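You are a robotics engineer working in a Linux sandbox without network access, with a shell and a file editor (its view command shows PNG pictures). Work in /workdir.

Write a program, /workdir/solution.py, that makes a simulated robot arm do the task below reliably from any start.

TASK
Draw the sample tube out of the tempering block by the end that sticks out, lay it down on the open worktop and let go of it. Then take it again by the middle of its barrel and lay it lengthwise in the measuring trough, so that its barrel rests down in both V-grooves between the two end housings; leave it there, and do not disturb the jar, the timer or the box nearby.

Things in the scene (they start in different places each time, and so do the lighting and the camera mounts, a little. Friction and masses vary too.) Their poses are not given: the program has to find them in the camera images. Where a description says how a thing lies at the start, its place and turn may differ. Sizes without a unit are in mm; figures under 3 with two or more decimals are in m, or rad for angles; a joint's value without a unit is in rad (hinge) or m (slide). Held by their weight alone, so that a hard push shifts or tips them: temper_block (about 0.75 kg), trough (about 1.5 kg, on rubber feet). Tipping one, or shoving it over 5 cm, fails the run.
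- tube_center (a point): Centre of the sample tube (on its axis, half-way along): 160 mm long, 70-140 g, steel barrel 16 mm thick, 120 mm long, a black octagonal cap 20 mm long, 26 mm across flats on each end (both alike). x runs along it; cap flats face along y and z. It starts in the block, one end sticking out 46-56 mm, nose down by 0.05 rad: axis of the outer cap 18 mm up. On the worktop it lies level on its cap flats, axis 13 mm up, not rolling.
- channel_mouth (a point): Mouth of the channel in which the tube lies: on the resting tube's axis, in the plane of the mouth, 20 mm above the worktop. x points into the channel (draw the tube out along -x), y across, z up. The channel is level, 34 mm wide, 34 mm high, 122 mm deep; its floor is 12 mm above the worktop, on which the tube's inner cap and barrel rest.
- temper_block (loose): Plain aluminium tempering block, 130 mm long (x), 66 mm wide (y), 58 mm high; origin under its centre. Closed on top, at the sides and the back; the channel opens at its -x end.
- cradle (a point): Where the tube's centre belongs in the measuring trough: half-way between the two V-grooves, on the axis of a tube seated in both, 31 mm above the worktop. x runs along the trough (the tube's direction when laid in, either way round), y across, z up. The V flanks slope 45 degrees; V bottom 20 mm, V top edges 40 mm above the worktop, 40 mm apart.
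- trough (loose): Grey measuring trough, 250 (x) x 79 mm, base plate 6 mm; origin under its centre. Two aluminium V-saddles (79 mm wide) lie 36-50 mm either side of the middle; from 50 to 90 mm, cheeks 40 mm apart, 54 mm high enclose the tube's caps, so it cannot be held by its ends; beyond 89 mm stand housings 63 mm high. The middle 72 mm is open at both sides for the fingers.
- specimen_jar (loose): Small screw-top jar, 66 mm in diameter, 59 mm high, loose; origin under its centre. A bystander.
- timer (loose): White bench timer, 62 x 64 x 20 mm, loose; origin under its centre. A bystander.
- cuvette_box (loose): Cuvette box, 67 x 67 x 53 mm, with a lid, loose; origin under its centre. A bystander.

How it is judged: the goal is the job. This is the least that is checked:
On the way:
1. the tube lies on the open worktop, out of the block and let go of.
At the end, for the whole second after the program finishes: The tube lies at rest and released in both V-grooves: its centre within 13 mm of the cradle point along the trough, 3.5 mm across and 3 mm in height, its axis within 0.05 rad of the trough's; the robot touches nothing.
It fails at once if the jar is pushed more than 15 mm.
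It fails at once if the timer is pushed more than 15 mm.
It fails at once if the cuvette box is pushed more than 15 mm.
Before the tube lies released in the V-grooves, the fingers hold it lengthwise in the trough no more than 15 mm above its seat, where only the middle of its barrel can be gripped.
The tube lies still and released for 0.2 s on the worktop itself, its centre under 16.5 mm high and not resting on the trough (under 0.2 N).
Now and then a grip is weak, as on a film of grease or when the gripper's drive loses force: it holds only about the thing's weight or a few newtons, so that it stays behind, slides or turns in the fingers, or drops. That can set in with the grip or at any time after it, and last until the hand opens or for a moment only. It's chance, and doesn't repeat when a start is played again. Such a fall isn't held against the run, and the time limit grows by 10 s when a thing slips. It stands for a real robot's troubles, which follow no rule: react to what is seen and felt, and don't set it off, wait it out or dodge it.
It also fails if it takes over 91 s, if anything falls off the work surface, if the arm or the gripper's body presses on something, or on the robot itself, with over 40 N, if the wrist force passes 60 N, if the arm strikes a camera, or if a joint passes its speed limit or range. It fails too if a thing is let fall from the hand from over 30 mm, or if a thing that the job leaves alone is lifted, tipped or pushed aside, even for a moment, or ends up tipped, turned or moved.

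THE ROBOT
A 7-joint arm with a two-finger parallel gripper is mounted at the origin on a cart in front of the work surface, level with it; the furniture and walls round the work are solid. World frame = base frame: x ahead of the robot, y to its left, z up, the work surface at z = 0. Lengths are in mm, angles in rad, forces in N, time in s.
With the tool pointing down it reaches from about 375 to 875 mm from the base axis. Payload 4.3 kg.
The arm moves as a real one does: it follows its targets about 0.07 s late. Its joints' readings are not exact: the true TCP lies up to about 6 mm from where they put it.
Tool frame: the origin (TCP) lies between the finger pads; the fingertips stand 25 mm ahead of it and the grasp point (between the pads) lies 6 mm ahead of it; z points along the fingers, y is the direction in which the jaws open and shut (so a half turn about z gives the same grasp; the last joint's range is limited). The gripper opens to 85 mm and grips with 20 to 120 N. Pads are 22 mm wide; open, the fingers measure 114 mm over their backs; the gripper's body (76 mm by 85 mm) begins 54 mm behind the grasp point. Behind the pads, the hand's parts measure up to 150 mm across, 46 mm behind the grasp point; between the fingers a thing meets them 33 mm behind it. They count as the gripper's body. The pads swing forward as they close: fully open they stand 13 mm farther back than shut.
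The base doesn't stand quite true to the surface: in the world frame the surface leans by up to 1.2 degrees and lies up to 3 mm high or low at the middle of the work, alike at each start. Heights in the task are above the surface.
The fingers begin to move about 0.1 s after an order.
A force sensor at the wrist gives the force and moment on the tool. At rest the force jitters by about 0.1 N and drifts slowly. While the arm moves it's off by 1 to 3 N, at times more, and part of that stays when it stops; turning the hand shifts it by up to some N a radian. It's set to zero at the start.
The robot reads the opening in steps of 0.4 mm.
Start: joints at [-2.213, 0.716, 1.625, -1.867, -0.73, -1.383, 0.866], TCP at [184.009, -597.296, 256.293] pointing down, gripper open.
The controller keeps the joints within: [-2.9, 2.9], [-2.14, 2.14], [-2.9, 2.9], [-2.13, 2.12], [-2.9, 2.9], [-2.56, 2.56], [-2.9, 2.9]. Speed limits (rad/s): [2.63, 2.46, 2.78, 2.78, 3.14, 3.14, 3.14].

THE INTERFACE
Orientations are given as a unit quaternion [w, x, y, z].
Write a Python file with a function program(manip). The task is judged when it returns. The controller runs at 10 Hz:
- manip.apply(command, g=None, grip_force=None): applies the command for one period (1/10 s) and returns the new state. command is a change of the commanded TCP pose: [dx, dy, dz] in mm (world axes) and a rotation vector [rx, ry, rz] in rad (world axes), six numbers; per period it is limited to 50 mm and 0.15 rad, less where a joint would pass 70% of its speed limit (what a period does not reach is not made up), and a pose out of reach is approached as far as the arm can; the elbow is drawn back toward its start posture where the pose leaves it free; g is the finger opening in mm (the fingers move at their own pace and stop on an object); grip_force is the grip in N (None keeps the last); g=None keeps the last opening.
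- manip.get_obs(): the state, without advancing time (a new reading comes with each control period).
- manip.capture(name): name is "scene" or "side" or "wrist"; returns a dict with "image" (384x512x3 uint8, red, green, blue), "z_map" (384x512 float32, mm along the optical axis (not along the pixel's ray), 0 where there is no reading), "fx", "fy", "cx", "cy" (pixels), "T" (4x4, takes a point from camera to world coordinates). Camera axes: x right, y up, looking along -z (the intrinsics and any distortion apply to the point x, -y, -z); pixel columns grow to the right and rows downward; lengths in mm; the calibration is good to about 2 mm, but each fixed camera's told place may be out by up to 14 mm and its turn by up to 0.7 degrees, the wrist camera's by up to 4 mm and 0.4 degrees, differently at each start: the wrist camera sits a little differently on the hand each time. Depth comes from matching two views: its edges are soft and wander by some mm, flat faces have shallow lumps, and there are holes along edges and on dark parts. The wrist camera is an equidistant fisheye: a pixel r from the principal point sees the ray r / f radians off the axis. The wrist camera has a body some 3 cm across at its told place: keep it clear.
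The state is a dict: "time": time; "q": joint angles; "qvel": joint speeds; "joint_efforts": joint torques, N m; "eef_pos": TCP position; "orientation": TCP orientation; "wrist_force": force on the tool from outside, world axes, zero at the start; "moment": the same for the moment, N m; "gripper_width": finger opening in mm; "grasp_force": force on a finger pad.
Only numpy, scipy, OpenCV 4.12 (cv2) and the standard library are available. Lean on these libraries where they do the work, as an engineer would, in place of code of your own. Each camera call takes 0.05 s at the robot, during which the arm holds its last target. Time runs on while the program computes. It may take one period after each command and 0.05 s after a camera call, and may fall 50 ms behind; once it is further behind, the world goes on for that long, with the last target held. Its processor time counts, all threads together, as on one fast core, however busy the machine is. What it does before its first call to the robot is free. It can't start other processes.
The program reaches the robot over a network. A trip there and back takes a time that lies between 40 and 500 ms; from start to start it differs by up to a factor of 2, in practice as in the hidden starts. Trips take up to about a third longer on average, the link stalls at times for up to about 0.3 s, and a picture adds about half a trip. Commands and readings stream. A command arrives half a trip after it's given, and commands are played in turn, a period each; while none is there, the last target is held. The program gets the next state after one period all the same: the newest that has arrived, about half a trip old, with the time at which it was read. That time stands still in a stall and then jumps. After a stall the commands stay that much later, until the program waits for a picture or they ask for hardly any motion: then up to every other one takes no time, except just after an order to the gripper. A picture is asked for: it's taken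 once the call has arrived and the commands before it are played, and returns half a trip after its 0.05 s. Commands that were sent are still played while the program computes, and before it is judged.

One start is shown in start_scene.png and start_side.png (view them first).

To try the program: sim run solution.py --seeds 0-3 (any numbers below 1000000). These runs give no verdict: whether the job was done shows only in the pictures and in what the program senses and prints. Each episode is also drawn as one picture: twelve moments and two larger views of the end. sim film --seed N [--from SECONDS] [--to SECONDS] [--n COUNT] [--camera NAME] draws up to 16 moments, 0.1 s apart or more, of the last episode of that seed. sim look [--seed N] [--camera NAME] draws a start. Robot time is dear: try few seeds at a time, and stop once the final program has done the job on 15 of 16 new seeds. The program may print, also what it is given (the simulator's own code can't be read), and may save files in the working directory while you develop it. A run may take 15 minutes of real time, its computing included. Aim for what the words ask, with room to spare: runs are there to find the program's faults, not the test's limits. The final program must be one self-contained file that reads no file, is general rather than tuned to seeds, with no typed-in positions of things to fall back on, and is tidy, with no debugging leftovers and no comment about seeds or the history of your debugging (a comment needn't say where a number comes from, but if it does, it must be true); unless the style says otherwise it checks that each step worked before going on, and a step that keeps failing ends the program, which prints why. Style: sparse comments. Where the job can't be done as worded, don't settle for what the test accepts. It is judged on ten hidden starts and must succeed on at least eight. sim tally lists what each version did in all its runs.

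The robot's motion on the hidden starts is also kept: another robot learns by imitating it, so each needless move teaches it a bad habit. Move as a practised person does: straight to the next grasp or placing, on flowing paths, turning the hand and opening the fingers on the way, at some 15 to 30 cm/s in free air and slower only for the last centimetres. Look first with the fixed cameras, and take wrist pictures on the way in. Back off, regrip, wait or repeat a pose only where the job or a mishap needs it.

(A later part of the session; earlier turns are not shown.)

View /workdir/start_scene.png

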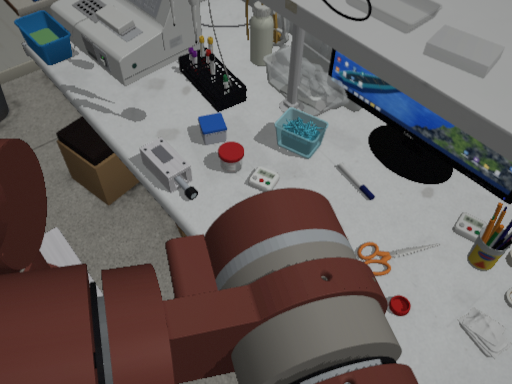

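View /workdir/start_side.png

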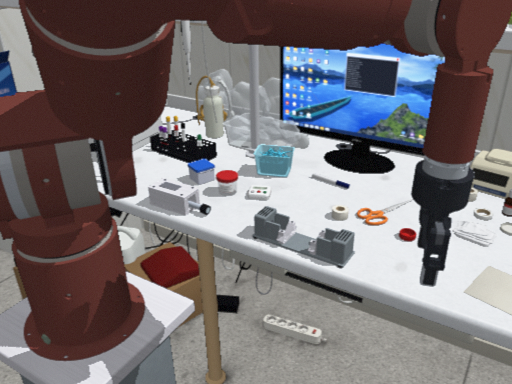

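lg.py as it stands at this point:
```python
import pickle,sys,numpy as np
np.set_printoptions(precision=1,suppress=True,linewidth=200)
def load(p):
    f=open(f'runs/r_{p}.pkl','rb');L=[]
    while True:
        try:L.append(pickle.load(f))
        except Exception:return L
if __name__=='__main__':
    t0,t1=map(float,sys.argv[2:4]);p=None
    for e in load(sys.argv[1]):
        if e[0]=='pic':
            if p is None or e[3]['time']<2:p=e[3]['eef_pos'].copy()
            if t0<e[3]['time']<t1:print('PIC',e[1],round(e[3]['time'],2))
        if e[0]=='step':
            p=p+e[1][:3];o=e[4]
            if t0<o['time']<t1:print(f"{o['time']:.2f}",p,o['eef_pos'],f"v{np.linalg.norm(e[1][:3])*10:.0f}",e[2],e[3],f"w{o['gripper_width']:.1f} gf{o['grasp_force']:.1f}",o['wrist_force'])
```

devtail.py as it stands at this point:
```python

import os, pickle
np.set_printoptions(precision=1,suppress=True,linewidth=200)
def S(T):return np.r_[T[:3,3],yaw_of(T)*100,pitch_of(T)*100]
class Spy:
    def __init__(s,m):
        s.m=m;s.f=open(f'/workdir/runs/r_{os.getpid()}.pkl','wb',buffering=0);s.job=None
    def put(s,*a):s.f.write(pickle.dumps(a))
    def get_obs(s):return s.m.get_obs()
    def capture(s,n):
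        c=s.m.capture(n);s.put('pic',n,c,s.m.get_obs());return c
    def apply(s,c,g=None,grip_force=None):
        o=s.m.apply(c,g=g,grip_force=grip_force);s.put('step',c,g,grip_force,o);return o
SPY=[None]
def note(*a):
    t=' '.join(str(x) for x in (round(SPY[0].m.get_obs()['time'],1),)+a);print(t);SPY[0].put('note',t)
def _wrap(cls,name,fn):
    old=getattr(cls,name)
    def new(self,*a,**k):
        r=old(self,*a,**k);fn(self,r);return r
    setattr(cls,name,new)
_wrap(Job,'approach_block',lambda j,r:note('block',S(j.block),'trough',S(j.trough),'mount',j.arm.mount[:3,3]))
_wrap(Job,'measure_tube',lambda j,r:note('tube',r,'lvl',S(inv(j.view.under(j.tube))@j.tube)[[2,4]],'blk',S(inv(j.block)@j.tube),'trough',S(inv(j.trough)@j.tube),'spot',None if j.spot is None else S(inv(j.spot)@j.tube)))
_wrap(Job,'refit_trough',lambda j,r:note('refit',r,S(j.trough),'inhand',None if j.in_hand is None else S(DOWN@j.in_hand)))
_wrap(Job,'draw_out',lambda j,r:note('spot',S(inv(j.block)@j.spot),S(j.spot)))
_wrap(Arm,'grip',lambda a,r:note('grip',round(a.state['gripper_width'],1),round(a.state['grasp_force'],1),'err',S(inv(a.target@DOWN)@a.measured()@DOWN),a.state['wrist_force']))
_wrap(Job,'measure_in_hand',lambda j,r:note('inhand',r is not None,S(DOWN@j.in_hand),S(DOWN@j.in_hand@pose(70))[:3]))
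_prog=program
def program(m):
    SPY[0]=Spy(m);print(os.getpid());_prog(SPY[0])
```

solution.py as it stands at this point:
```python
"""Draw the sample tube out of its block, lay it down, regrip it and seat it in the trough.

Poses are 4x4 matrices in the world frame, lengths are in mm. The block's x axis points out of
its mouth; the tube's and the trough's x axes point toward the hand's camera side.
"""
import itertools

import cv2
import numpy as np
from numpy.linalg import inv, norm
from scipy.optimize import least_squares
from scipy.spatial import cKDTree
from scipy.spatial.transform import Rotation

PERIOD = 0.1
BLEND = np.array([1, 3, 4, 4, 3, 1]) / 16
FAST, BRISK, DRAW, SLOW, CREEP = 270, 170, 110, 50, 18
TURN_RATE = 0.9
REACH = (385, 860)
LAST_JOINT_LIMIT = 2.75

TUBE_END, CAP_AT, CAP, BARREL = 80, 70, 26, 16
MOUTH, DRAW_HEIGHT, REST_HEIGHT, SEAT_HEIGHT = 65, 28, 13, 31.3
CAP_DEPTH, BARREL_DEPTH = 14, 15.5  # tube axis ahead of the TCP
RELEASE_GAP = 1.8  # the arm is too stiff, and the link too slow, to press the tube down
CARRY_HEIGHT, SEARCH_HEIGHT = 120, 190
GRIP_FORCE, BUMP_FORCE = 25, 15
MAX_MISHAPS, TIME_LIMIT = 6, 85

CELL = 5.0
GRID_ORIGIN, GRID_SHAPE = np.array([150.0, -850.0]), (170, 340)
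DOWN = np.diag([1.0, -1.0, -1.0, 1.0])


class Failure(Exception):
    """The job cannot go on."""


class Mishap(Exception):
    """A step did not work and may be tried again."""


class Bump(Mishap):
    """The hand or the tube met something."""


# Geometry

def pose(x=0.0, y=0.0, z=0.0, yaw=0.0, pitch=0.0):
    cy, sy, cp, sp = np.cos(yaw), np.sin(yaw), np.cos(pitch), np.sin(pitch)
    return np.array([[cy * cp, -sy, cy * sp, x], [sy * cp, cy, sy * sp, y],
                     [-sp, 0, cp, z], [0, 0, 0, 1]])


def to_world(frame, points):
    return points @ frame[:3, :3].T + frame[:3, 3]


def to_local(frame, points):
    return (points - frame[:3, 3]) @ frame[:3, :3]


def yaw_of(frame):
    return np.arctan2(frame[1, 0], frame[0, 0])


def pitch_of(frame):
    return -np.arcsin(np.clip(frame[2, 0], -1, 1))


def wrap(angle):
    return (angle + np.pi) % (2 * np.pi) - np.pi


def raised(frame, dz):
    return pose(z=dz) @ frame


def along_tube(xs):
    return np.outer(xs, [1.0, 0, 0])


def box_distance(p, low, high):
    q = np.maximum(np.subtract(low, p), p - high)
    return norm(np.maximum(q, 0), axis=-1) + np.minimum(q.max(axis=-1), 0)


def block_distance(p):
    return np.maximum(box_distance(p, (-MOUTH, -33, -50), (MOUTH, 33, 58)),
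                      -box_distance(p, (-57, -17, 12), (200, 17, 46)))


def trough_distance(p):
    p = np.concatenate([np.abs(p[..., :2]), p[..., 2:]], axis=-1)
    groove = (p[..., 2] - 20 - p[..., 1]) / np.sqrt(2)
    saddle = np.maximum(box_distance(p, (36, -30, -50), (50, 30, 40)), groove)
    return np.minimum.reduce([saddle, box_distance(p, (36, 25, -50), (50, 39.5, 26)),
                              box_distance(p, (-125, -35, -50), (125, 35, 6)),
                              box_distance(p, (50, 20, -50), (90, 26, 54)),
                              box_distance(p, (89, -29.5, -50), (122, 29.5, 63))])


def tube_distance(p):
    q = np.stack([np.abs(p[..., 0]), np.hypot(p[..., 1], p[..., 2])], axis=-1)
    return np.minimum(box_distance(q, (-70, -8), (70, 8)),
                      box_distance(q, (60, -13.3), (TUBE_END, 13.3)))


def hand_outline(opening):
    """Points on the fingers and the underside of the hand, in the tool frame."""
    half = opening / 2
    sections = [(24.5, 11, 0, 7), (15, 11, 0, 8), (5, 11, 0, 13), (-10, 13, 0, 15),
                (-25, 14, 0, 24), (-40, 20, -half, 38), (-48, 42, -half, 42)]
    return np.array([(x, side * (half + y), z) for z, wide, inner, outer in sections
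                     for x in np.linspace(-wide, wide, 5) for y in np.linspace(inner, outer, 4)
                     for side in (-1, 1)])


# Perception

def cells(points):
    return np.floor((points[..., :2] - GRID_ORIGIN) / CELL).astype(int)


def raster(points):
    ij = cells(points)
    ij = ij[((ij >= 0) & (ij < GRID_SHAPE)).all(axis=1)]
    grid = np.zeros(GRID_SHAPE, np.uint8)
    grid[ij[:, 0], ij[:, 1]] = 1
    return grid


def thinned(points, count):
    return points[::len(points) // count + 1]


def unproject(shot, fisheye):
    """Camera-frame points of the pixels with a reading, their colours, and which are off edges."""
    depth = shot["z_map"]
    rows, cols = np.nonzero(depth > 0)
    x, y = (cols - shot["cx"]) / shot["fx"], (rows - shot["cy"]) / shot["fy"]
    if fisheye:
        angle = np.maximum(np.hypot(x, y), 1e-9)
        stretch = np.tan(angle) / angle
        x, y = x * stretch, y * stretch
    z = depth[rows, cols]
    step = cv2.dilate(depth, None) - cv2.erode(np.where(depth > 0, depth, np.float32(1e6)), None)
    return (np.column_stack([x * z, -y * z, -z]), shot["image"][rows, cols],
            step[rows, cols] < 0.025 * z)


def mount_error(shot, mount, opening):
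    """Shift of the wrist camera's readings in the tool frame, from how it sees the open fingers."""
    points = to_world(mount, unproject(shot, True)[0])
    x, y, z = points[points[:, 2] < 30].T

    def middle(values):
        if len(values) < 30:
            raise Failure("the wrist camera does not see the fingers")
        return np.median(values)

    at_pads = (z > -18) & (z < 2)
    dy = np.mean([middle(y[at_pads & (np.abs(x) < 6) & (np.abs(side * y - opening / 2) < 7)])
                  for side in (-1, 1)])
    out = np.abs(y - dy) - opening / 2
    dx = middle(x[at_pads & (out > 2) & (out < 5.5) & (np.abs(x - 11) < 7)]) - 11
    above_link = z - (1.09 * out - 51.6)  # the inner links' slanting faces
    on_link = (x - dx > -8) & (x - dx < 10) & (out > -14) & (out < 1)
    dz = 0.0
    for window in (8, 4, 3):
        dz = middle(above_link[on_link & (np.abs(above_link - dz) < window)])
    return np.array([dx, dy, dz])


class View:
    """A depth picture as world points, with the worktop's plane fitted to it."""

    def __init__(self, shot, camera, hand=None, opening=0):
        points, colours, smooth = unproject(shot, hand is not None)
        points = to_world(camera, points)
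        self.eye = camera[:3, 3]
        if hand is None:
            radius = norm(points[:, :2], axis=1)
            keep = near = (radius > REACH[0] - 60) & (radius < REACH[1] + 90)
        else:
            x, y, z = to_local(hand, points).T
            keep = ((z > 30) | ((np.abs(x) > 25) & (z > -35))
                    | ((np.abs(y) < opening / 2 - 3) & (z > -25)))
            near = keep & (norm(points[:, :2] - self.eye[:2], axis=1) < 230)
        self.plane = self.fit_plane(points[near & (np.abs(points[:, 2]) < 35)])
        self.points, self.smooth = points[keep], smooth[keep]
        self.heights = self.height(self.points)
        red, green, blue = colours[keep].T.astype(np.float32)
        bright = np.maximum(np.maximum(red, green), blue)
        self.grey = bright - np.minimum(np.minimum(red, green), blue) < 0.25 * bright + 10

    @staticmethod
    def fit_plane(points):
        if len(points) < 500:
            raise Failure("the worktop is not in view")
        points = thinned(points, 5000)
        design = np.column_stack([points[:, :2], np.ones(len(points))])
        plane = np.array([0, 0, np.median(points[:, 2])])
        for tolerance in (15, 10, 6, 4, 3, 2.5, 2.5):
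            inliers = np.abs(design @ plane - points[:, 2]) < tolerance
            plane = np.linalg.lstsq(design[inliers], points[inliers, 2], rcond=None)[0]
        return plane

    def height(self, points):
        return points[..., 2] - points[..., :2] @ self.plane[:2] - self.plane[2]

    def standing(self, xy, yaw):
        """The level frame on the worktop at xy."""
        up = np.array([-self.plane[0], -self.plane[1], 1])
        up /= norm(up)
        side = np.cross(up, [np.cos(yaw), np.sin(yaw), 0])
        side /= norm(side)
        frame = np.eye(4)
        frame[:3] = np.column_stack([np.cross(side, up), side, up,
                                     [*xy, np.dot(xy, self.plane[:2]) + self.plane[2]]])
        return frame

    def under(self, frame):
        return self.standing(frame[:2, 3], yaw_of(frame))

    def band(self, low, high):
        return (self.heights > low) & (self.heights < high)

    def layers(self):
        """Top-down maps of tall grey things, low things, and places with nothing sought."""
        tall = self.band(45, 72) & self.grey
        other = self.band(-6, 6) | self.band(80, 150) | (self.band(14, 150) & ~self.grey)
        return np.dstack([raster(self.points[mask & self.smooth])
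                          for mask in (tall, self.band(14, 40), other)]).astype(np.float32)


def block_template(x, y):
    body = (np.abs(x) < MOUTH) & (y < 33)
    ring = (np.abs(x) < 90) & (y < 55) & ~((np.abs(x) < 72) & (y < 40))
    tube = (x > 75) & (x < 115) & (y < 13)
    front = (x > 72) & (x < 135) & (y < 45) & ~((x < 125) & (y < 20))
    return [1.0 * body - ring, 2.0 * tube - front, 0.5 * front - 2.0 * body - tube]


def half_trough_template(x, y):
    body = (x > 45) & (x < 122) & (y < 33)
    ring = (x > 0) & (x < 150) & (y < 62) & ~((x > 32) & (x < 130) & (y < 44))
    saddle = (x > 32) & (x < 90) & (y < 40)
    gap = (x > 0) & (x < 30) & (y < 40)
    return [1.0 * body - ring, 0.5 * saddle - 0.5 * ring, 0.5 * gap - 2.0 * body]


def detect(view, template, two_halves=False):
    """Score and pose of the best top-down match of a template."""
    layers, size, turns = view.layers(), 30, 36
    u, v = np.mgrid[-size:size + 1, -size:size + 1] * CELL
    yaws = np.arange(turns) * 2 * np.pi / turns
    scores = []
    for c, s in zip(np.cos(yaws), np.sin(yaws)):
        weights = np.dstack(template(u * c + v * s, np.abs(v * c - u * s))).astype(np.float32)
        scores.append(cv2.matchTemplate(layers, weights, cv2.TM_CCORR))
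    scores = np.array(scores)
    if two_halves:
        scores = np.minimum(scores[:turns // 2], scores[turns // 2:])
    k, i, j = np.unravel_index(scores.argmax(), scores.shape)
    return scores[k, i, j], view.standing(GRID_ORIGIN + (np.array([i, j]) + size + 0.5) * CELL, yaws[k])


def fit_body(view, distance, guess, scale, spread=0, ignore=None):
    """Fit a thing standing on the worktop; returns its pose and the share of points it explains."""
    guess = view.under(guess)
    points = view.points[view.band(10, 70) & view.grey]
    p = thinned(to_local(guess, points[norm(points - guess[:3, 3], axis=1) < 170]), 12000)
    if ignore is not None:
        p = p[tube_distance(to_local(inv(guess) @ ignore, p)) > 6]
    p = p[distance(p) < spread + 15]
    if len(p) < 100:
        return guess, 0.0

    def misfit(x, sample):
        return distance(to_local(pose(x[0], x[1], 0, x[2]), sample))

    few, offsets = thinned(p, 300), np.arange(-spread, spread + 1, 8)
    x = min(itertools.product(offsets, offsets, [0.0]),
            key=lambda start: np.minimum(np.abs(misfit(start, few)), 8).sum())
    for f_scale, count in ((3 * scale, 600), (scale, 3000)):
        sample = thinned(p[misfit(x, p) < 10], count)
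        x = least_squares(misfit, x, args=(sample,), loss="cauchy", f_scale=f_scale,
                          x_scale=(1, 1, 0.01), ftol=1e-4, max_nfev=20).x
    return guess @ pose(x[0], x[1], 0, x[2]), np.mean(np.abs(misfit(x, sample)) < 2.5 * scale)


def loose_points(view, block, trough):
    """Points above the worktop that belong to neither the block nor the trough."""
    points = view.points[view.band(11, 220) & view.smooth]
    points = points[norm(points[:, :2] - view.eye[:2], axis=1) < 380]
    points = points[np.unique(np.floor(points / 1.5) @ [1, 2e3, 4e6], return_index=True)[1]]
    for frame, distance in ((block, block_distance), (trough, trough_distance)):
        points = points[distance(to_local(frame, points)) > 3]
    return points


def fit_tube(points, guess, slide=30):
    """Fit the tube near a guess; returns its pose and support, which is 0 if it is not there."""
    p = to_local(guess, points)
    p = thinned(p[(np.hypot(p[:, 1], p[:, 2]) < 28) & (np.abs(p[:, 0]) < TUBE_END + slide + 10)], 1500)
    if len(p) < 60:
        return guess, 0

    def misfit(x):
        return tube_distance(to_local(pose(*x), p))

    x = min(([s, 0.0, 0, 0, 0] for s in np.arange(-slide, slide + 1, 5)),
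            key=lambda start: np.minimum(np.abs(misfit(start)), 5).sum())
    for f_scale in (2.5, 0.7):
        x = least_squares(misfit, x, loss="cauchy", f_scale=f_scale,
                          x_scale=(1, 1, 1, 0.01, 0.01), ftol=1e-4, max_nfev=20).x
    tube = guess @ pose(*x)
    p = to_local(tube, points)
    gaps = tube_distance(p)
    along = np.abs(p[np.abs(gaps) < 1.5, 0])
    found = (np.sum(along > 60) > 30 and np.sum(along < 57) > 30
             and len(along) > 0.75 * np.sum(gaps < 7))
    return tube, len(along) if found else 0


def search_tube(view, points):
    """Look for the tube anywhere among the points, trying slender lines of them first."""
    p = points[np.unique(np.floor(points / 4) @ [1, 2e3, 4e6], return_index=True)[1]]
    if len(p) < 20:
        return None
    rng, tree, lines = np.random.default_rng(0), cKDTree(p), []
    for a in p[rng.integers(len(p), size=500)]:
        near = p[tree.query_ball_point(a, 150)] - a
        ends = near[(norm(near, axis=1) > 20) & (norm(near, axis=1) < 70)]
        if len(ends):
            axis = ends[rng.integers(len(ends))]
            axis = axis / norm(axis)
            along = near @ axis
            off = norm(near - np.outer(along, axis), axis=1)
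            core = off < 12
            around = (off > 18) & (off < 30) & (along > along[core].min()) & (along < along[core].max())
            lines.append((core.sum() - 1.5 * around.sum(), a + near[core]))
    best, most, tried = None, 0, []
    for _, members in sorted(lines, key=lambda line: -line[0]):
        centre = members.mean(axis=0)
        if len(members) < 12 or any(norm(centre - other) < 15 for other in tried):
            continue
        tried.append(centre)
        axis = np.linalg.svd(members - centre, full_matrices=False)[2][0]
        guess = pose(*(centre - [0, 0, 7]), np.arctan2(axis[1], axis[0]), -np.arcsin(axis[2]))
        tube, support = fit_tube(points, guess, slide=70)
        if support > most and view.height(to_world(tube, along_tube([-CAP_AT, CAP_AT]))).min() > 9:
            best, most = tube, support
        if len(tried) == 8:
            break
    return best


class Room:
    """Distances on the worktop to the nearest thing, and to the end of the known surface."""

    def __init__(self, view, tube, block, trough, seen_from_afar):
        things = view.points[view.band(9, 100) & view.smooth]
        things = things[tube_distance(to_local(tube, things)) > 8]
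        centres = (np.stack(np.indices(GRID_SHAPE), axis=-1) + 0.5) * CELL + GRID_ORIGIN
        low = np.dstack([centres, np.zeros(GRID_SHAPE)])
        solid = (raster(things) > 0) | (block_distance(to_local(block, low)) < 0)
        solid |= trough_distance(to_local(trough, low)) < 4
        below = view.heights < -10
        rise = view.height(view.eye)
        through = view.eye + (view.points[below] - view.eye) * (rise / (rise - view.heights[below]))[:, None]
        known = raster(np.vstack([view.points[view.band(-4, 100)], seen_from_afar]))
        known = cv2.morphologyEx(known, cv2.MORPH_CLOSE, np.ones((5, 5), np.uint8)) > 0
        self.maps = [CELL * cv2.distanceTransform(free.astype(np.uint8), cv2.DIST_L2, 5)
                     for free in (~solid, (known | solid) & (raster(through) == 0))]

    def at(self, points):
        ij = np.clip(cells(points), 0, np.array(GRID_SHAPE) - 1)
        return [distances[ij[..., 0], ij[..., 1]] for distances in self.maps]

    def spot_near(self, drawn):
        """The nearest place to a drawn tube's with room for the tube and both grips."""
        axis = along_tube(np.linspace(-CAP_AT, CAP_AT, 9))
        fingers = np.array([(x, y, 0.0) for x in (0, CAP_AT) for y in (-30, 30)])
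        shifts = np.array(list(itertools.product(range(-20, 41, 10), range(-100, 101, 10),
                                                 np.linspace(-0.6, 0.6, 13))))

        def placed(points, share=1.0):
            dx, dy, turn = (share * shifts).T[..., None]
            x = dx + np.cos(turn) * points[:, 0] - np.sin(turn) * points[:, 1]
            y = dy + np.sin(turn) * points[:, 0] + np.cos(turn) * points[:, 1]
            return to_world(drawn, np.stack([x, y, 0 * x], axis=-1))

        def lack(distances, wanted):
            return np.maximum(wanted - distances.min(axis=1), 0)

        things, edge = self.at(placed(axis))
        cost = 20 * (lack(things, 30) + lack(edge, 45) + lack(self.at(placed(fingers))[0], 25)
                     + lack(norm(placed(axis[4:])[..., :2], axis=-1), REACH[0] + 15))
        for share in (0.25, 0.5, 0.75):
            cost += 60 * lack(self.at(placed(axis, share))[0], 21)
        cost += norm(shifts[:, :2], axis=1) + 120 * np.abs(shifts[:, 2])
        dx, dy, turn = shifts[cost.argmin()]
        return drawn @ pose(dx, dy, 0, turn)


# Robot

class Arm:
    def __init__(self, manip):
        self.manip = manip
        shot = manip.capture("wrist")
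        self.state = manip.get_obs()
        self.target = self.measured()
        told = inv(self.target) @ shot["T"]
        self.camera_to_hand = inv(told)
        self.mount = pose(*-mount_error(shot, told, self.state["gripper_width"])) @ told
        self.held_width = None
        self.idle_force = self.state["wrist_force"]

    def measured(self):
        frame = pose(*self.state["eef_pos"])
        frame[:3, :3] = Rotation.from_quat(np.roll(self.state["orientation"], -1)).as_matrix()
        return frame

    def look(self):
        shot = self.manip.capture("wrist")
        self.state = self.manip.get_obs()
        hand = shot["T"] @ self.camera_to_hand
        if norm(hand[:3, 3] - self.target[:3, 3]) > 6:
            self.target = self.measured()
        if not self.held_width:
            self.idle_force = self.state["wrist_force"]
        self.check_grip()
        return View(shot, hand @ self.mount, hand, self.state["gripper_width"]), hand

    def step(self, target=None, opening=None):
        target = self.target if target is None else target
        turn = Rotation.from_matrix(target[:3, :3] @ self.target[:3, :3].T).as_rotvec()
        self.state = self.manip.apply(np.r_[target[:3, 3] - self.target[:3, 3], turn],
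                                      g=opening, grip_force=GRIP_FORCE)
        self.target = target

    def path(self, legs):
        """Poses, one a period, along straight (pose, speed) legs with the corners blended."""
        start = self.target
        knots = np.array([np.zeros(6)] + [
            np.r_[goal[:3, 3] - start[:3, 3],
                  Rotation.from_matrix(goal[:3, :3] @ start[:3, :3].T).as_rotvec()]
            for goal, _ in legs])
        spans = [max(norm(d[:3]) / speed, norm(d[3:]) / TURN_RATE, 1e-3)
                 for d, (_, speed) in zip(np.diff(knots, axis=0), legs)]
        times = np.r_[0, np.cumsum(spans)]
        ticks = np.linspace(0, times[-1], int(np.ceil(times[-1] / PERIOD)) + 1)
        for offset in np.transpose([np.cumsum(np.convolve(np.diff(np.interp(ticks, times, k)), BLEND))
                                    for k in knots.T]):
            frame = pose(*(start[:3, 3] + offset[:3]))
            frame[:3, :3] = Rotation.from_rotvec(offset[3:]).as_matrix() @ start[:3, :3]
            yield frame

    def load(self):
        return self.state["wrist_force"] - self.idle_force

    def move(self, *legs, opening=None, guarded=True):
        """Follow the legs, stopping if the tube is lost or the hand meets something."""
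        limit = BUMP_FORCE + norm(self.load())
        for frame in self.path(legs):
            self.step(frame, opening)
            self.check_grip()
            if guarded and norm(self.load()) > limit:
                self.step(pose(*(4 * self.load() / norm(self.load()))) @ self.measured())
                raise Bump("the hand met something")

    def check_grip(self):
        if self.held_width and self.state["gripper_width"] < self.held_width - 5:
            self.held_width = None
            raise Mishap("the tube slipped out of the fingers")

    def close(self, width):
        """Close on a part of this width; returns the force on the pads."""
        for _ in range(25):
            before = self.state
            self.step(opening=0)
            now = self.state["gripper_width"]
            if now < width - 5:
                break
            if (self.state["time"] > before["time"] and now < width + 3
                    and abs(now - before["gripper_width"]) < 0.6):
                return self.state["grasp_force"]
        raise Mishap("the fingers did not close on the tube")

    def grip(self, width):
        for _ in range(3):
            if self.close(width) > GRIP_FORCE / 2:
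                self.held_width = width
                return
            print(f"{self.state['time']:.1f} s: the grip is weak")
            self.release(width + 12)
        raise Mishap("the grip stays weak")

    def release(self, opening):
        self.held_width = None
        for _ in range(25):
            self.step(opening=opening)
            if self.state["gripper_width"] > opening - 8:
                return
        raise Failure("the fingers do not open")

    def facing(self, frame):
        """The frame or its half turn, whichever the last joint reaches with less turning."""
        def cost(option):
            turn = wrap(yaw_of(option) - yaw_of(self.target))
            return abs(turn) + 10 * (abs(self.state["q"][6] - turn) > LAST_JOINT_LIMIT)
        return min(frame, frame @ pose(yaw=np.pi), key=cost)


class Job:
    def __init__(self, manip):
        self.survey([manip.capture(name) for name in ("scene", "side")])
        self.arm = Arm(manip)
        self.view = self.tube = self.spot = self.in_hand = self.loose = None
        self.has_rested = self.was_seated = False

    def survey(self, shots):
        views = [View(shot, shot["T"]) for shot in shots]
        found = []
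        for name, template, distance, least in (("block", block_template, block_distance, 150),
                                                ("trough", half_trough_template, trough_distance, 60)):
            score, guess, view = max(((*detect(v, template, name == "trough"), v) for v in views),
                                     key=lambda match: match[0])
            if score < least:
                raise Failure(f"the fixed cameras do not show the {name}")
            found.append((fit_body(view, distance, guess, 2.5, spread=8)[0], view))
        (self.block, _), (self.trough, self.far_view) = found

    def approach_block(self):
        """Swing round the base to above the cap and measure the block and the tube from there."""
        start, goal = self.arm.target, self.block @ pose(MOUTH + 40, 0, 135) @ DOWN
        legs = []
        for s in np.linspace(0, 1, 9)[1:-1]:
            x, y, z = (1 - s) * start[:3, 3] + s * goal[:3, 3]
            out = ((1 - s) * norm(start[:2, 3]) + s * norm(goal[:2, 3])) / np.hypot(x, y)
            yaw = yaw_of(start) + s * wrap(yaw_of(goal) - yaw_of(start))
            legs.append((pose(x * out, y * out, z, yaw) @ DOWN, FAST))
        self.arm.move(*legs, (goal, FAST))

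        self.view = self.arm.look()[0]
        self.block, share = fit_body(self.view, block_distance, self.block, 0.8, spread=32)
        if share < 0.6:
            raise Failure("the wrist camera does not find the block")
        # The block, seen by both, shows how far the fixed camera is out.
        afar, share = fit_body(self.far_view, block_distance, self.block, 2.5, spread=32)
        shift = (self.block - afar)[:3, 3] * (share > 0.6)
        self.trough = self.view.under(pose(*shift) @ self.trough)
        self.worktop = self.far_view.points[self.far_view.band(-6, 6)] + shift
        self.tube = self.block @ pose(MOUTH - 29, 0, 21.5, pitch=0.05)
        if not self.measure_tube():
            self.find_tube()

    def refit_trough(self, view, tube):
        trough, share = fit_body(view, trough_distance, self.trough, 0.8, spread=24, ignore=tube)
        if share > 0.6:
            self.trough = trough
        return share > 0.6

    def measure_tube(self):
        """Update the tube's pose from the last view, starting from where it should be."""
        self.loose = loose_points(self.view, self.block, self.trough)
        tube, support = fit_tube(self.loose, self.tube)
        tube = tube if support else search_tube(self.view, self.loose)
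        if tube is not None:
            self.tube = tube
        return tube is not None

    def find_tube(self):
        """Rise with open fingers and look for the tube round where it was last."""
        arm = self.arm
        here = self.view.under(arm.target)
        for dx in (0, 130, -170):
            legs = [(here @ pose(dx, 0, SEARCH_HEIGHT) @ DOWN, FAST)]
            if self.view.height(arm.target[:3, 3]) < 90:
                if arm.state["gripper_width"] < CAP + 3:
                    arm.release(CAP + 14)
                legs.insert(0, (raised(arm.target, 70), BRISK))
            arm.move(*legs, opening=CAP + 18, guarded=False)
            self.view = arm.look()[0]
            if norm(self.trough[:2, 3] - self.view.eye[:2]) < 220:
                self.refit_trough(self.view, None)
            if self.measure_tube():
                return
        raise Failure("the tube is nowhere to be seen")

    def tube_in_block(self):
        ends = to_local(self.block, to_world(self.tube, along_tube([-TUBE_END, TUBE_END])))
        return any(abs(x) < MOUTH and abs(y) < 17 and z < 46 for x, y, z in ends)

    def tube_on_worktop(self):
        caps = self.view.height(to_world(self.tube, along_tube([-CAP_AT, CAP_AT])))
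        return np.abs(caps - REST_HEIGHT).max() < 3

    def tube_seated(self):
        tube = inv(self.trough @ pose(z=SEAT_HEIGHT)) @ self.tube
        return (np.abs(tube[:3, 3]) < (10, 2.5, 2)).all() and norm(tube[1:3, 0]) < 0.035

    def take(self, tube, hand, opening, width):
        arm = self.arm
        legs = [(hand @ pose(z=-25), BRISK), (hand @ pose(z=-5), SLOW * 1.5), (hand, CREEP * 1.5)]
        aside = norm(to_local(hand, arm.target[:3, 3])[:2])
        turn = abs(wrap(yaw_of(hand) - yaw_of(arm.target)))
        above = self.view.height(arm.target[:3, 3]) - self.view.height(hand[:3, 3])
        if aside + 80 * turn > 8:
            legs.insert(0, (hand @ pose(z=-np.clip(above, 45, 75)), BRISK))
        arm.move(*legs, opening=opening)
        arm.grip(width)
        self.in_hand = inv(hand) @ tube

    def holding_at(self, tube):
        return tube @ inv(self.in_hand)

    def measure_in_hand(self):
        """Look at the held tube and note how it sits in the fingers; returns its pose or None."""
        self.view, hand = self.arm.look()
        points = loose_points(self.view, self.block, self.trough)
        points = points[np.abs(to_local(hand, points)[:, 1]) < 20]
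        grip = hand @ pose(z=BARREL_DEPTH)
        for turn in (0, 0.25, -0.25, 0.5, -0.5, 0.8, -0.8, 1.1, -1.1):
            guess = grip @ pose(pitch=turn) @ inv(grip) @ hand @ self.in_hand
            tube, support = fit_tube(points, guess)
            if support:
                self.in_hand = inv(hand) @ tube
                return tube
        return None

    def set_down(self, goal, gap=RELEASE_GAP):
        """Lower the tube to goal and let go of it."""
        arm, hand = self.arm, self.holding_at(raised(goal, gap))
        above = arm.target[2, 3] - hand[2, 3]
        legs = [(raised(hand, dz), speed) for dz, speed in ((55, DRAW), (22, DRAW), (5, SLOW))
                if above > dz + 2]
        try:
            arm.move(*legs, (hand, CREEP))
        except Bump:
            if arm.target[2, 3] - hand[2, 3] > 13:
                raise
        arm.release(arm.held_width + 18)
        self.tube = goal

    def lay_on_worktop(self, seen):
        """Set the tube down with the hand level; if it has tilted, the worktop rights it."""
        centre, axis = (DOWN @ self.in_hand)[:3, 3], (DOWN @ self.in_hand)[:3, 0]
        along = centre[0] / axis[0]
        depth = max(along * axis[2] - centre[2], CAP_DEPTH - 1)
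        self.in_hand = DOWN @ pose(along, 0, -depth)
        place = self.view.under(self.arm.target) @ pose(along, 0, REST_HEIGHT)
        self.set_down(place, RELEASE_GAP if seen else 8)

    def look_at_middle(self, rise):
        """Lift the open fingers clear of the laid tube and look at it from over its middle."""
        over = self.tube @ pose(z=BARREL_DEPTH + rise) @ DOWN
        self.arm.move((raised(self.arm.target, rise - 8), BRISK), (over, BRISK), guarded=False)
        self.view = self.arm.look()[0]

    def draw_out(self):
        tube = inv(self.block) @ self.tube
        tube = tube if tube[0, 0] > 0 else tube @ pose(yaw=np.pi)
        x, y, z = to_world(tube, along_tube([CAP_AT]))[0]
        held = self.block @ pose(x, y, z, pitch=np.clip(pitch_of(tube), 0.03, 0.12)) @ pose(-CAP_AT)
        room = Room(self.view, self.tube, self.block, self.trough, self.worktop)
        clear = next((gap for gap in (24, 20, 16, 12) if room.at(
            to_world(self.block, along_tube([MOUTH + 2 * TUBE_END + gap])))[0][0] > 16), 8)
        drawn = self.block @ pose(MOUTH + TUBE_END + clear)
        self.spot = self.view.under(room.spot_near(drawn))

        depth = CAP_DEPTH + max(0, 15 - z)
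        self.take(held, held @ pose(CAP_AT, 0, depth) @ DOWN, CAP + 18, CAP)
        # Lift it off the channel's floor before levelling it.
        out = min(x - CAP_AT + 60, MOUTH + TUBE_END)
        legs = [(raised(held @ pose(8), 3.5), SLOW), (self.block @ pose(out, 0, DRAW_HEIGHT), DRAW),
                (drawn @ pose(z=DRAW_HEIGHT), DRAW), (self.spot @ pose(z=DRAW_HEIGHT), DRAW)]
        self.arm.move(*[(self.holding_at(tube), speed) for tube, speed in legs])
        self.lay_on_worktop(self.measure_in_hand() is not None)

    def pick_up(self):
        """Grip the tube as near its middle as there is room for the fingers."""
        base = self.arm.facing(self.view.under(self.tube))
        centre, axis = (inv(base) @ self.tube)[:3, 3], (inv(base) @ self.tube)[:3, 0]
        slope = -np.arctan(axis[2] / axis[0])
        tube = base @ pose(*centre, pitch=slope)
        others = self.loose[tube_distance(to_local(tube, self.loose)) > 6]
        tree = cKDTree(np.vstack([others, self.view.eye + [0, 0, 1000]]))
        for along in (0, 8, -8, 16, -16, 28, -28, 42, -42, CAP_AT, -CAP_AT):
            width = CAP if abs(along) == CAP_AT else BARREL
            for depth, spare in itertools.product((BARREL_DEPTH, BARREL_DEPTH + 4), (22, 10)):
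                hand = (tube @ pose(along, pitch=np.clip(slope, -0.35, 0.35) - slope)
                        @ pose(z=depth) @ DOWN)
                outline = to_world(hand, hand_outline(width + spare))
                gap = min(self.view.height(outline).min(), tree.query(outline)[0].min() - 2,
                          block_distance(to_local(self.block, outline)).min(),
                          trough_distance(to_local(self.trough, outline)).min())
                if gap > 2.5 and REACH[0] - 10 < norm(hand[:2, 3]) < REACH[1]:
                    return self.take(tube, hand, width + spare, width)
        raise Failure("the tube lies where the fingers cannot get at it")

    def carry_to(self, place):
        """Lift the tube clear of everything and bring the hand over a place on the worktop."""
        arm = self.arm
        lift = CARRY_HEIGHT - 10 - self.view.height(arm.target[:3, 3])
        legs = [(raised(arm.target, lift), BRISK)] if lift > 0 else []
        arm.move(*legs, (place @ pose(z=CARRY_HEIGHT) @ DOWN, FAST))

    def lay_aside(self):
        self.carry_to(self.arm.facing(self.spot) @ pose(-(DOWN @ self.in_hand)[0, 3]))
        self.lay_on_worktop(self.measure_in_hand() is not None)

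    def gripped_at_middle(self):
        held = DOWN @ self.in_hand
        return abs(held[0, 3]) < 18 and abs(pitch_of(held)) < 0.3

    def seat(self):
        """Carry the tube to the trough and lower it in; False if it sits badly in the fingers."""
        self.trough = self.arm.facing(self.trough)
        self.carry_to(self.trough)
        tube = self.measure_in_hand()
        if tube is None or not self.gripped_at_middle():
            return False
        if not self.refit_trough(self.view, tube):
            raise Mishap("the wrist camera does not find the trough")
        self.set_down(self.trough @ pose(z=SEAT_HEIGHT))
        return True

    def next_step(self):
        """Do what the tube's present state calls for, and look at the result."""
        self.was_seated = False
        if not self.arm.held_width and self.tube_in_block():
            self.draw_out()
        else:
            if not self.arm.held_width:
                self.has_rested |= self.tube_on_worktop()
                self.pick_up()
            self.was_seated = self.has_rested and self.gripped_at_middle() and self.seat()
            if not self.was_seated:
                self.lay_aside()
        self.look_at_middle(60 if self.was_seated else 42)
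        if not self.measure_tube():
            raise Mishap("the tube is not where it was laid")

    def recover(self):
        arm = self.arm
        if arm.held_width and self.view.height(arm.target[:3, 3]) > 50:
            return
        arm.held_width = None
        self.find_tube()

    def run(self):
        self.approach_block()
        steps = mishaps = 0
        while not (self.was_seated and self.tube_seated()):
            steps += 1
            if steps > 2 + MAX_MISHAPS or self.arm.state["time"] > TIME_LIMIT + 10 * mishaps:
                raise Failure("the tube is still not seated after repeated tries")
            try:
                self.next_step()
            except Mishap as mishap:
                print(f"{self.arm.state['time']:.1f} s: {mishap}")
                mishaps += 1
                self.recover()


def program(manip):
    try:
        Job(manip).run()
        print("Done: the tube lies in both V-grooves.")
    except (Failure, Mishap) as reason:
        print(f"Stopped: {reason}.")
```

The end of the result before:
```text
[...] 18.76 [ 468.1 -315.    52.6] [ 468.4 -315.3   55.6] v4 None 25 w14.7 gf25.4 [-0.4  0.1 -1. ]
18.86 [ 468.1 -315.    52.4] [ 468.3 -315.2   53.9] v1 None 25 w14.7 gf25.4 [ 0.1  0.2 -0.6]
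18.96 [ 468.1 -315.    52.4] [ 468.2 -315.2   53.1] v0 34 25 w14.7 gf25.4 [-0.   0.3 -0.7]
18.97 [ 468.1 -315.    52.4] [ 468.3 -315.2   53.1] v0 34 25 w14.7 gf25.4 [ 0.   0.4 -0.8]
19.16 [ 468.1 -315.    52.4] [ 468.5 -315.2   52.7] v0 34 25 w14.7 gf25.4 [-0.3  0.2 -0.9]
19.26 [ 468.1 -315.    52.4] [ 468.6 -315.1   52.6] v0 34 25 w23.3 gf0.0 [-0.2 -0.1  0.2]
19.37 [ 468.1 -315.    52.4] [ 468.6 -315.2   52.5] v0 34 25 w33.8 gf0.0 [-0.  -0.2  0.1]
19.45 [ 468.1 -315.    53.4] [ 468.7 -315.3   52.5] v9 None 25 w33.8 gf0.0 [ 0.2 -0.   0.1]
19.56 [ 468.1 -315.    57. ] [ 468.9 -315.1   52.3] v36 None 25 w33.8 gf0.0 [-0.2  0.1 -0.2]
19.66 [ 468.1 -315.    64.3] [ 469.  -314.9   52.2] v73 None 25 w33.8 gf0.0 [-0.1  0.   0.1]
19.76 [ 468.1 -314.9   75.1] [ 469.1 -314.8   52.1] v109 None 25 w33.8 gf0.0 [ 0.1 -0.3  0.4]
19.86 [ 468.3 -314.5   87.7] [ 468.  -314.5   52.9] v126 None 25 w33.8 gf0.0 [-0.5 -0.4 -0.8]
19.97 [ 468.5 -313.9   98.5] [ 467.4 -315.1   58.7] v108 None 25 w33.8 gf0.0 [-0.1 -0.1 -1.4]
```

```bash
cd /workdir; cat > ed.py <<'E'
class Ed:
    def __init__(s,f='solution.py'):s.f=f;s.s=open(f).read()
    def rep(s,a,b):
        assert s.s.count(a)==1,(s.s.count(a),a);s.s=s.s.replace(a,b)
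    def between(s,a,b,new):
        i=s.s.index(a);j=s.s.index(b,i);s.s=s.s[:i]+new+s.s[j:]
    def save(s):open(s.f,'w').write(s.s)
E
python - <<'E'
from ed import Ed
e=Ed()
e.rep("MAX_MISHAPS, TIME_LIMIT = 6, 85","SQUEEZE = 1.6  # no more, so that fingers that have lost the tube do not shut and strike it\nMAX_STEPS = 8")
e.between("    def check_grip(","    def release(",'''    def empty(self, width):
        return self.state["grasp_force"] < 0.3 and self.state["gripper_width"] < width - SQUEEZE / 2

    def check_grip(self):
        if self.held_width and self.empty(self.held_width):
            self.held_width = None
            raise Mishap("the tube slipped out of the fingers")

    def close(self, width):
        """Close on a part of this width; returns the force on the pads."""
        for i in range(25):
            before = self.state
            # The pads swing forward as they close: rise a little so as not to press.
            self.step(raised(self.target, 0.2 * (i < 4)), width - SQUEEZE)
            now = self.state["gripper_width"]
            if (self.state["time"] > before["time"] and now < width + 3
                    and (abs(now - before["gripper_width"]) < 0.2
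                         or self.state["grasp_force"] > 0.75 * GRIP_FORCE)):
                if self.empty(width):
                    break
                return self.state["grasp_force"]
        raise Mishap("the fingers did not close on the tube")

    def grip(self, width):
        for _ in range(3):
            if self.close(width) > GRIP_FORCE / 2:
                self.held_width = width
                return
            print(f"{self.state['time']:.1f} s: the grip is weak")
            self.release(width + 12)
        raise Mishap("the grip stays weak")

''')
e.between("    def refit_trough(","    def measure_tube(",'''    def refit(self, distance, known, ignore=None):
        """A thing's pose from the last view, or None if the view does not show it well."""
        if norm(known[:2, 3] - self.arm.target[:2, 3]) > 220:
            return None
        found, share = fit_body(self.view, distance, known, 0.8, spread=24, ignore=ignore)
        return found if share > 0.6 else None

''')
e.between("    def find_tube(","    def tube_in_block(",'''    def find_tube(self):
        """Rise with open fingers and look for the tube round where it was last."""
        arm = self.arm
        last = self.view.standing(self.tube[:2, 3], yaw_of(arm.target))
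        legs = []
        if self.view.height(arm.target[:3, 3]) < 100:
            if arm.state["gripper_width"] < CAP + 3:
                arm.release(CAP + 12)
            arm.move((raised(arm.target, 100 - self.view.height(arm.target[:3, 3])), BRISK), guarded=False)
        for dx in (0, 130, -150):
            arm.move((last @ pose(dx, 0, SEARCH_HEIGHT) @ DOWN, FAST), opening=70, guarded=False)
            self.view = arm.look()[0]
            block, trough = self.refit(block_distance, self.block), self.refit(trough_distance, self.trough)
            self.block = self.block if block is None else block
            self.trough = self.trough if trough is None else trough
            if self.measure_tube():
                return
        raise Failure("the tube is nowhere to be seen")

''')
e.rep('''        legs = []
        if self.view.height(arm.target[:3, 3]) < 100:
            if arm.state["gripper_width"] < CAP + 3:
                arm.release(CAP + 12)
            arm.move((raised(arm.target, 100 - self.view.height(arm.target[:3, 3])), BRISK), guarded=False)
        for dx in (0, 130, -150):
            arm.move((last @ pose(dx, 0, SEARCH_HEIGHT) @ DOWN, FAST), opening=70, guarded=False)
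''','''        for dx in (0, 130, -150):
            lift = CARRY_HEIGHT - self.view.height(arm.target[:3, 3])
            if lift > 20 and arm.state["gripper_width"] < CAP + 3:
                arm.release(CAP + 14)
            legs = [(raised(arm.target, lift), BRISK)] if lift > 20 else []
            arm.move(*legs, (last @ pose(dx, 0, SEARCH_HEIGHT) @ DOWN, FAST),
                     opening=CAP + 18, guarded=False)
''')
e.rep('''        if not self.refit_trough(self.view, tube):
            raise Mishap("the wrist camera does not find the trough")
''','''        trough = self.refit(trough_distance, self.trough, ignore=tube)
        if trough is None:
            raise Mishap("the wrist camera does not find the trough")
        self.trough = trough
''')
e.between("    def draw_out(","        self.arm.move(*[(self.holding_at",'''    def draw_out(self):
        tube = inv(self.block) @ self.tube
        tube = tube if tube[0, 0] > 0 else tube @ pose(yaw=np.pi)
        line = self.block
        if abs(yaw_of(tube)) > 0.06:  # mostly out already, and askew
            at_mouth = to_world(tube, along_tube([(MOUTH - tube[0, 3]) / tube[0, 0]]))[0]
            line = self.block @ pose(*at_mouth[:2], yaw=yaw_of(tube)) @ pose(-MOUTH)
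        x, y, z = to_local(line, to_world(self.block @ tube, along_tube([CAP_AT])))[0]
        held = line @ pose(x, y, z, pitch=np.clip(pitch_of(tube), 0.03, 0.12)) @ pose(-CAP_AT)

        room = Room(self.view, self.tube, self.block, self.trough, self.worktop)
        gaps = np.arange(24, 7, -4)
        ahead = room.at(to_world(line, along_tube(MOUTH + 2 * TUBE_END + gaps)))[0]
        drawn = line @ pose(MOUTH + TUBE_END + max(gaps[ahead > 16], default=gaps[-1]))
        self.spot = self.view.under(room.spot_near(drawn))

        self.take(held, held @ pose(CAP_AT, 0, CAP_DEPTH + max(0, 15 - z)) @ DOWN, CAP + 18, CAP)
        # Lift it off the channel's floor before levelling it.
        level = line @ pose(min(x - CAP_AT + 60, MOUTH + TUBE_END + 8), 0, DRAW_HEIGHT)
        legs = [(raised(held @ pose(8), 3.5), SLOW), (level, DRAW),
                (drawn @ pose(z=DRAW_HEIGHT), DRAW), (self.spot @ pose(z=DRAW_HEIGHT), DRAW)]
''')
e.between("    def recover(","def program(",'''    def recover(self):
        """Keep hold of a tube that is in the air; otherwise let go and find it."""
        arm = self.arm
        if arm.held_width and self.view.height(arm.target[:3, 3]) > 50:
            return
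        arm.held_width = None
        if self.in_hand is not None:
            self.tube = arm.measured() @ self.in_hand
        self.in_hand = None
        self.find_tube()

    def run(self):
        self.approach_block()
        for _ in range(MAX_STEPS):
            try:
                if self.next_step():
                    return
            except Mishap as mishap:
                print(f"{self.arm.state['time']:.1f} s: {mishap}")
                self.recover()
        raise Failure("the tube is still not seated after repeated tries")


''')
e.between("    def next_step(","    def recover(",'''    def next_step(self):
        """Do what the tube's present state calls for and look at the result; True when seated."""
        in_trough = False
        if not self.arm.held_width and self.tube_in_block():
            self.draw_out()
        else:
            if not self.arm.held_width:
                self.has_rested |= self.tube_on_worktop()
                self.pick_up()
            in_trough = self.has_rested and self.gripped_at_middle() and self.seat()
            if not in_trough:
                self.lay_aside()
        self.look_at_middle(60 if in_trough else 42)
        if not self.measure_tube():
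            raise Mishap("the tube is not where it was laid")
        return in_trough and self.tube_seated()

''')
e.rep("self.has_rested = self.was_seated = False","self.has_rested = False")
e.rep("        self.tube = goal\n","        self.tube, self.in_hand = goal, None\n")
e.save()
t=Ed('devtail.py')
t.between("_wrap(Job,'refit_trough'","_wrap(Job,'draw_out'","_wrap(Job,'refit',lambda j,r:note('refit',None if r is None else S(r)))\n")
t.save()
E
cat > inject.py <<'E'

# injected losses: (grip number, steps after the grip, steps held open)
_apply=Spy.apply;INJ={'n':0,'k':0,'g':None}
_wrap(Arm,'grip',lambda a,r:INJ.update(n=INJ['n']+1,k=0,w=a.held_width))
def apply(s,c,g=None,grip_force=None):
    INJ['k']+=1
    if g is not None:INJ['g']=g
    for n,k,d in PLAN:
        if INJ['n']==n and k<=INJ['k']<k+d and g is None:g=INJ['w']+2
        elif INJ['n']==n and INJ['k']==k+d and g is None:g=INJ['g']
    return _apply(s,c,g,grip_force)
Spy.apply=apply
_empty=Arm.empty
Arm.empty=lambda a,w:_empty(a,w) or (a.held_width and a.state['grasp_force']<.3)
E
(cat solution.py devtail.py inject.py; echo "PLAN=[(1,8,3),(2,5,3),(4,1,4),(5,37,3)]") > dev.py; sim run dev.py --seeds 3
```

```text
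seed 3: ran (45.97 s, 1.04 s of it while the program computed)
  peaks (forces smoothed over 0.04 s; joint_speed as a share of its limit): {'wrist_N': 9.34, 'joint_speed': 0.41}
  printed:
    1770
    5.9 tube True lvl [21.4  6.2] blk [40.4  0.5 21.4 -1.5  6.2] trough [ 443.1   40.2   21.4 -312.5    6.2] spot None
    5.9 block [ 466.9  156.    -0.6 -153.2   -0.9] trough [ 512.  -327.1    3.4  157.7    0.9] mount [  75.3    3.5 -116.1]
    8.0 grip 25.2 25.7 err [ 0.   1.2 -0.1 -0.   0. ] [ 0.  -0.4  0.7]
    9.2 s: the tube slipped out of the fingers
    11.9 refit [ 468.1  156.    -0.4 -154.5   -0.8]
    11.9 refit None
    11.9 tube True lvl [19.7  8.3] blk [89.  -2.5 19.7  2.8  8.3] trough [ 394.4   41.6   19.8 -309.4    8.4] spot [-80.   -2.5  19.8   1.5   8.4]
    14.5 grip 25.6 24.5 err [ 0.2  0.6 -0.2 -0.  -0. ] [1.8 0.4 4.6]
    15.4 s: the tube slipped out of the fingers
    18.1 refit [ 467.7  156.    -0.5 -154.6   -0.9]
    18.1 refit None
    18.1 tube True lvl [19.8  8.4] blk [98.5 -2.9 19.8  1.9  8.4] trough [ 384.9   42.2   20.  -310.4    8.4] spot [-70.5  -3.3  19.8   1.8   8.4]
    20.7 grip 25.2 24.8 err [ 0.2  0.6 -0.2 -0.  -0. ] [ 1.1 -0.2  4.3]
    22.6 inhand True [-68.1  -1.3 -17.5   2.   -1.8] [  1.9   0.1 -16.2]
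    24.2 spot [169.   0.   0.   0.  -0.] [ 472.   -12.9    1.  -154.6   -0.9]
    25.9 tube True lvl [12.9 -0.2] blk [170.6  -0.2  12.8   2.7  -0.3] trough [ 312.9   38.2   13.  -309.6   -0.3] spot [ 1.6 -0.2 12.8  2.7 -0.3]
    27.7 grip 15.0 24.1 err [ 0.1  0.6 -0.1  0.1 -0. ] [-0.8 -0.1  7.3]
    28.2 s: the tube slipped out of the fingers
    30.5 refit [ 465.3  154.3   -0.6 -155.8   -1. ]
    30.5 refit None
    30.5 tube True lvl [13. -0.] blk [168.8   5.7  13.    4.   -0. ] trough [-313.   -36.9   13.2    4.7   -0.1] spot [ 1.5  1.1 13.   2.8 -0.1]
    33.0 grip 15.0 24.1 err [ 0.1  0.5 -0.2 -0.  -0. ] [-0.1  0.3  9.1]
    33.8 s: the tube slipped out of the fingers
    35.3 refit [ 465.4  154.5   -0.5 -155.9   -0.9]
    35.3 refit None
    35.5 tube True lvl [12.9 -0.1] blk [169.7   4.   12.9   4.1  -0.1] trough [-312.2  -38.4   13.2    4.7   -0.2] spot [ 2.3 -0.5 13.   2.9 -0.2]
    38.1 grip 15.0 24.1 err [ 0.   0.5 -0.2 -0.  -0. ] [-0.3  0.5  8.7]
    40.8 inhand True [ -2.1   0.1 -16.5  -0.1  -0.1] [ 67.9   0.  -16.4]
    40.9 refit [ 508.8 -327.7    3.4 -155.9   -1.3]
    44.5 tube True lvl [31.6  0. ] blk [485.1  37.5  30.3  -0.5  -0.3] trough [ 2.5  0.  30.9 -0.5  0.1] spot [318.   29.   30.6  -1.8  -0.4]
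    Done: the tube lies in both V-grooves.
seed 3 drawn, picture: /workdir/pics/film_17_3.png
1 run
```

```bash
cd /workdir; python lg.py 1770 32.8 34.0; cat > askew.py <<'E'

_sd=Job.set_down
def set_down(j,goal,gap=RELEASE_GAP):
    if j.view.height(goal[:3,3])>25 and ASK:
        goal=j.trough@pose(*ASK.pop(0))
    return _sd(j,goal,gap)
Job.set_down=set_down
_wrap(Job,'pick_up',lambda j,r:note('picked',S(DOWN@j.in_hand),'hand pitch',round(pitch_of(j.arm.target),2)))
E
(cat solution.py devtail.py inject.py askew.py; echo "PLAN=[(2,28,2)];ASK=[]") > dev.py; sim run dev.py --seeds 4
(cat solution.py devtail.py inject.py askew.py; echo "PLAN=[];ASK=[(22,0,77,0.0),(0,12,68,0.45)]") > dev.py; sim run dev.py --seeds 5
```

```text
32.83 [473.2 -14.1  30.3] [473.7 -14.2  30.1] v0 14.4 25 w29.7 gf0.0 [-0.2 -0.2 -0.4]
32.92 [473.2 -14.1  30.3] [473.7 -14.2  30.1] v0 14.4 25 w17.3 gf0.3 [-3.  -0.5  0.5]
33.03 [473.2 -14.1  30.3] [473.8 -14.2  30.1] v0 14.4 25 w15.0 gf24.1 [-0.1  0.3  9.1]
33.13 [473.2 -14.1  31.3] [473.7 -14.2  30.1] v10 None 25 w15.0 gf23.4 [ 0.2 -0.  -1.4]
33.21 [473.2 -14.1  35.4] [473.7 -14.2  30.1] v41 None 25 w15.4 gf7.4 [-0.4 -0.2  0.3]
33.33 [473.2 -14.1  43.6] [473.7 -14.2  30.1] v82 None 25 w15.8 gf5.4 [-0.2 -0.1 -0.5]
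33.42 [473.2 -14.1  55.9] [473.7 -14.2  30.1] v123 None 25 w15.8 gf5.3 [-0.4 -0.5 -0.3]
33.51 [473.2 -14.3  71.2] [473.7 -14.2  30.1] v153 None 25 w15.8 gf5.3 [-0.7 -0.1 -0.7]
33.63 [473.5 -16.3  86.4] [472.2 -14.8  33.6] v153 None 25 w15.8 gf5.0 [ 0.2  0.5 -2. ]
33.72 [474.3 -23.2  98.7] [471.1 -15.5  40.5] v141 None 25 w15.4 gf0.5 [ 1.1  0.2 -0.8]
33.83 [476.  -36.6 107.1] [470.6 -15.   55.9] v159 None 25 w14.3 gf0.0 [ 0.2  0.5 -0.2]
33.92 [476.  -36.3 108.4] [469.5 -14.5  69.1] v14 44 25 w14.3 gf0.0 [ 0.4  0.2 -1.3]
seed 4: ran (34.94 s, 1.43 s of it while the program computed)
  peaks (forces smoothed over 0.04 s; joint_speed as a share of its limit): {'wrist_N': 51.06, 'joint_speed': 0.57}
  printed:
    1816
    5.7 tube True lvl [21.3  5.2] blk [34.8  0.6 21.3 -0.9  5.2] trough [338.6  39.4  21.3 297.    5.2] spot None
    5.7 block [ 462.4  116.6    0.2 -173.5   -1. ] trough [ 496.1 -256.5    3.4  156.9    0.9] mount [  74.9    3.7 -121. ]
    7.8 grip 25.2 25.6 err [-0.1  0.6 -0.2  0.   0. ] [0.6 0.1 0.7]
    10.8 inhand True [-68.6  -0.2 -15.4   0.3  -0.5] [  1.4   0.  -15. ]
    12.3 spot [149.  50.   0. -60.   0.] [ 487.4  -38.6    1.5 -233.5   -0.9]
    14.0 tube True lvl [13.  -0.1] blk [148.7  50.   12.8 -59.4  -0.4] trough [218.3   9.1  12.8 238.6  -0.4] spot [-0.3 -0.2 12.8  0.6 -0.4]
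    15.7 grip 15.0 23.9 err [ 0.5 -0.4 -1.3  0.  -0.2] [ 0.2  0.2 -1. ]
    15.7 picked [  0.   -0.  -15.5   0.    0. ] hand pitch -0.01
    18.0 inhand True [ -2.1  -0.1 -15.    0.4   0.2] [ 67.9   0.2 -15.2]
    18.1 refit [ 492.4 -259.1    3.  -158.3   -1.3]
    19.3 s: the tube slipped out of the fingers
    21.4 refit None
    21.4 refit [ 492.5 -259.1    2.9 -158.3   -1.3]
    21.7 tube True lvl [31.6  0.1] blk [ 370.5   91.7   31.1 -299.1    0.4] trough [  4.9  -0.2  31.6 314.1   0.1] spot [ 159.2  159.5   31.1 -239.1    0.4]
    24.0 grip 15.0 23.9 err [ 0.3  0.3 -0.2 -0.  -0.1] [-4.4 -0.5  5. ]
    24.0 picked [  0.    0.  -15.5  -0.   -0. ] hand pitch -0.01
    24.7 s: the tube slipped out of the fingers
    26.0 refit None
    26.0 refit [ 492.6 -259.2    2.8 -158.6   -1.3]
    26.2 tube True lvl [31.7 -0.2] blk [369.   91.4  31.   14.9  -0.6] trough [ 3.4 -0.4 31.7 -0.1 -0.2] spot [158.2 158.4  31.   74.9  -0.6]
    28.5 grip 15.0 23.9 err [ 0.2  0.3 -0.2 -0.  -0.1] [-4.2 -0.6  4.9]
    28.5 picked [  0.    0.  -15.5   0.    0. ] hand pitch -0.01
    30.0 inhand True [ -1.9   0.1 -17.5   0.2  -0. ] [ 68.1   0.2 -17.5]
    30.1 refit [ 491.9 -258.8    2.7 -157.9   -1.2]
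    33.5 tube True lvl [31.6 -0.1] blk [367.6  91.1  30.9  15.3  -0.4] trough [ 2.2  0.3 31.6 -0.2 -0. ] spot [157.2 157.4  30.9  75.3  -0.4]
    Done: the tube lies in both V-grooves.
seed 4 drawn, picture: /workdir/pics/film_18_4.png
1 run
seed 5: ran (23.85 s, 0.92 s of it while the program computed)
  peaks (forces smoothed over 0.04 s; joint_speed as a share of its limit): {'wrist_N': 11.01, 'joint_speed': 0.6}
  printed:
    1847
    6.0 tube True lvl [21.4  5.7] blk [41.   0.6 21.4 -0.5  5.7] trough [ 419.   129.6   21.4 -308.6    5.7] spot None
    6.0 block [ 438.6  151.3   -1.1 -166.3   -1.1] trough [ 499.7 -323.5    3.6  141.8    1.2] mount [  73.     2.7 -119.8]
    8.1 grip 25.2 25.8 err [ 0.4  0.7 -0.1 -0.1 -0. ] [ 1.1 -0.2  1.1]
    10.6 inhand True [-69.7  -0.3 -15.    0.7  -0.4] [  0.3   0.2 -14.7]
    12.2 spot [169.  20.  -0.   0.   0.] [ 443.   -18.9    0.7 -166.3   -1.1]
    14.0 tube True lvl [13.1 -0.3] blk [168.8  21.2  13.2   1.2  -0.4] trough [ 292.7  101.3   13.2 -306.8   -0.4] spot [-0.2  1.2 13.2  1.2 -0.4]
    15.8 grip 15.0 24.2 err [ 0.1  0.2 -0.3  0.  -0. ] [ 0.2  0.4 11.3]
    15.8 picked [ -0.    0.  -15.5   0.    0. ] hand pitch -0.02
    18.7 inhand True [ -1.3  -0.  -16.   -0.2  -0. ] [ 68.7  -0.2 -16. ]
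    18.7 refit [ 493.9 -325.8    2.9 -174.2   -1.7]
    22.4 tube True lvl [31.8  0.1] blk [475.4  97.9  30.1 307.1   0.6] trough [   5.7   -0.6   30.8 -313.4    0. ] spot [306.5  77.9  30.1 307.1   0.6]
    Done: the tube lies in both V-grooves.
seed 5 drawn, picture: /workdir/pics/film_19_5.png
1 run
```

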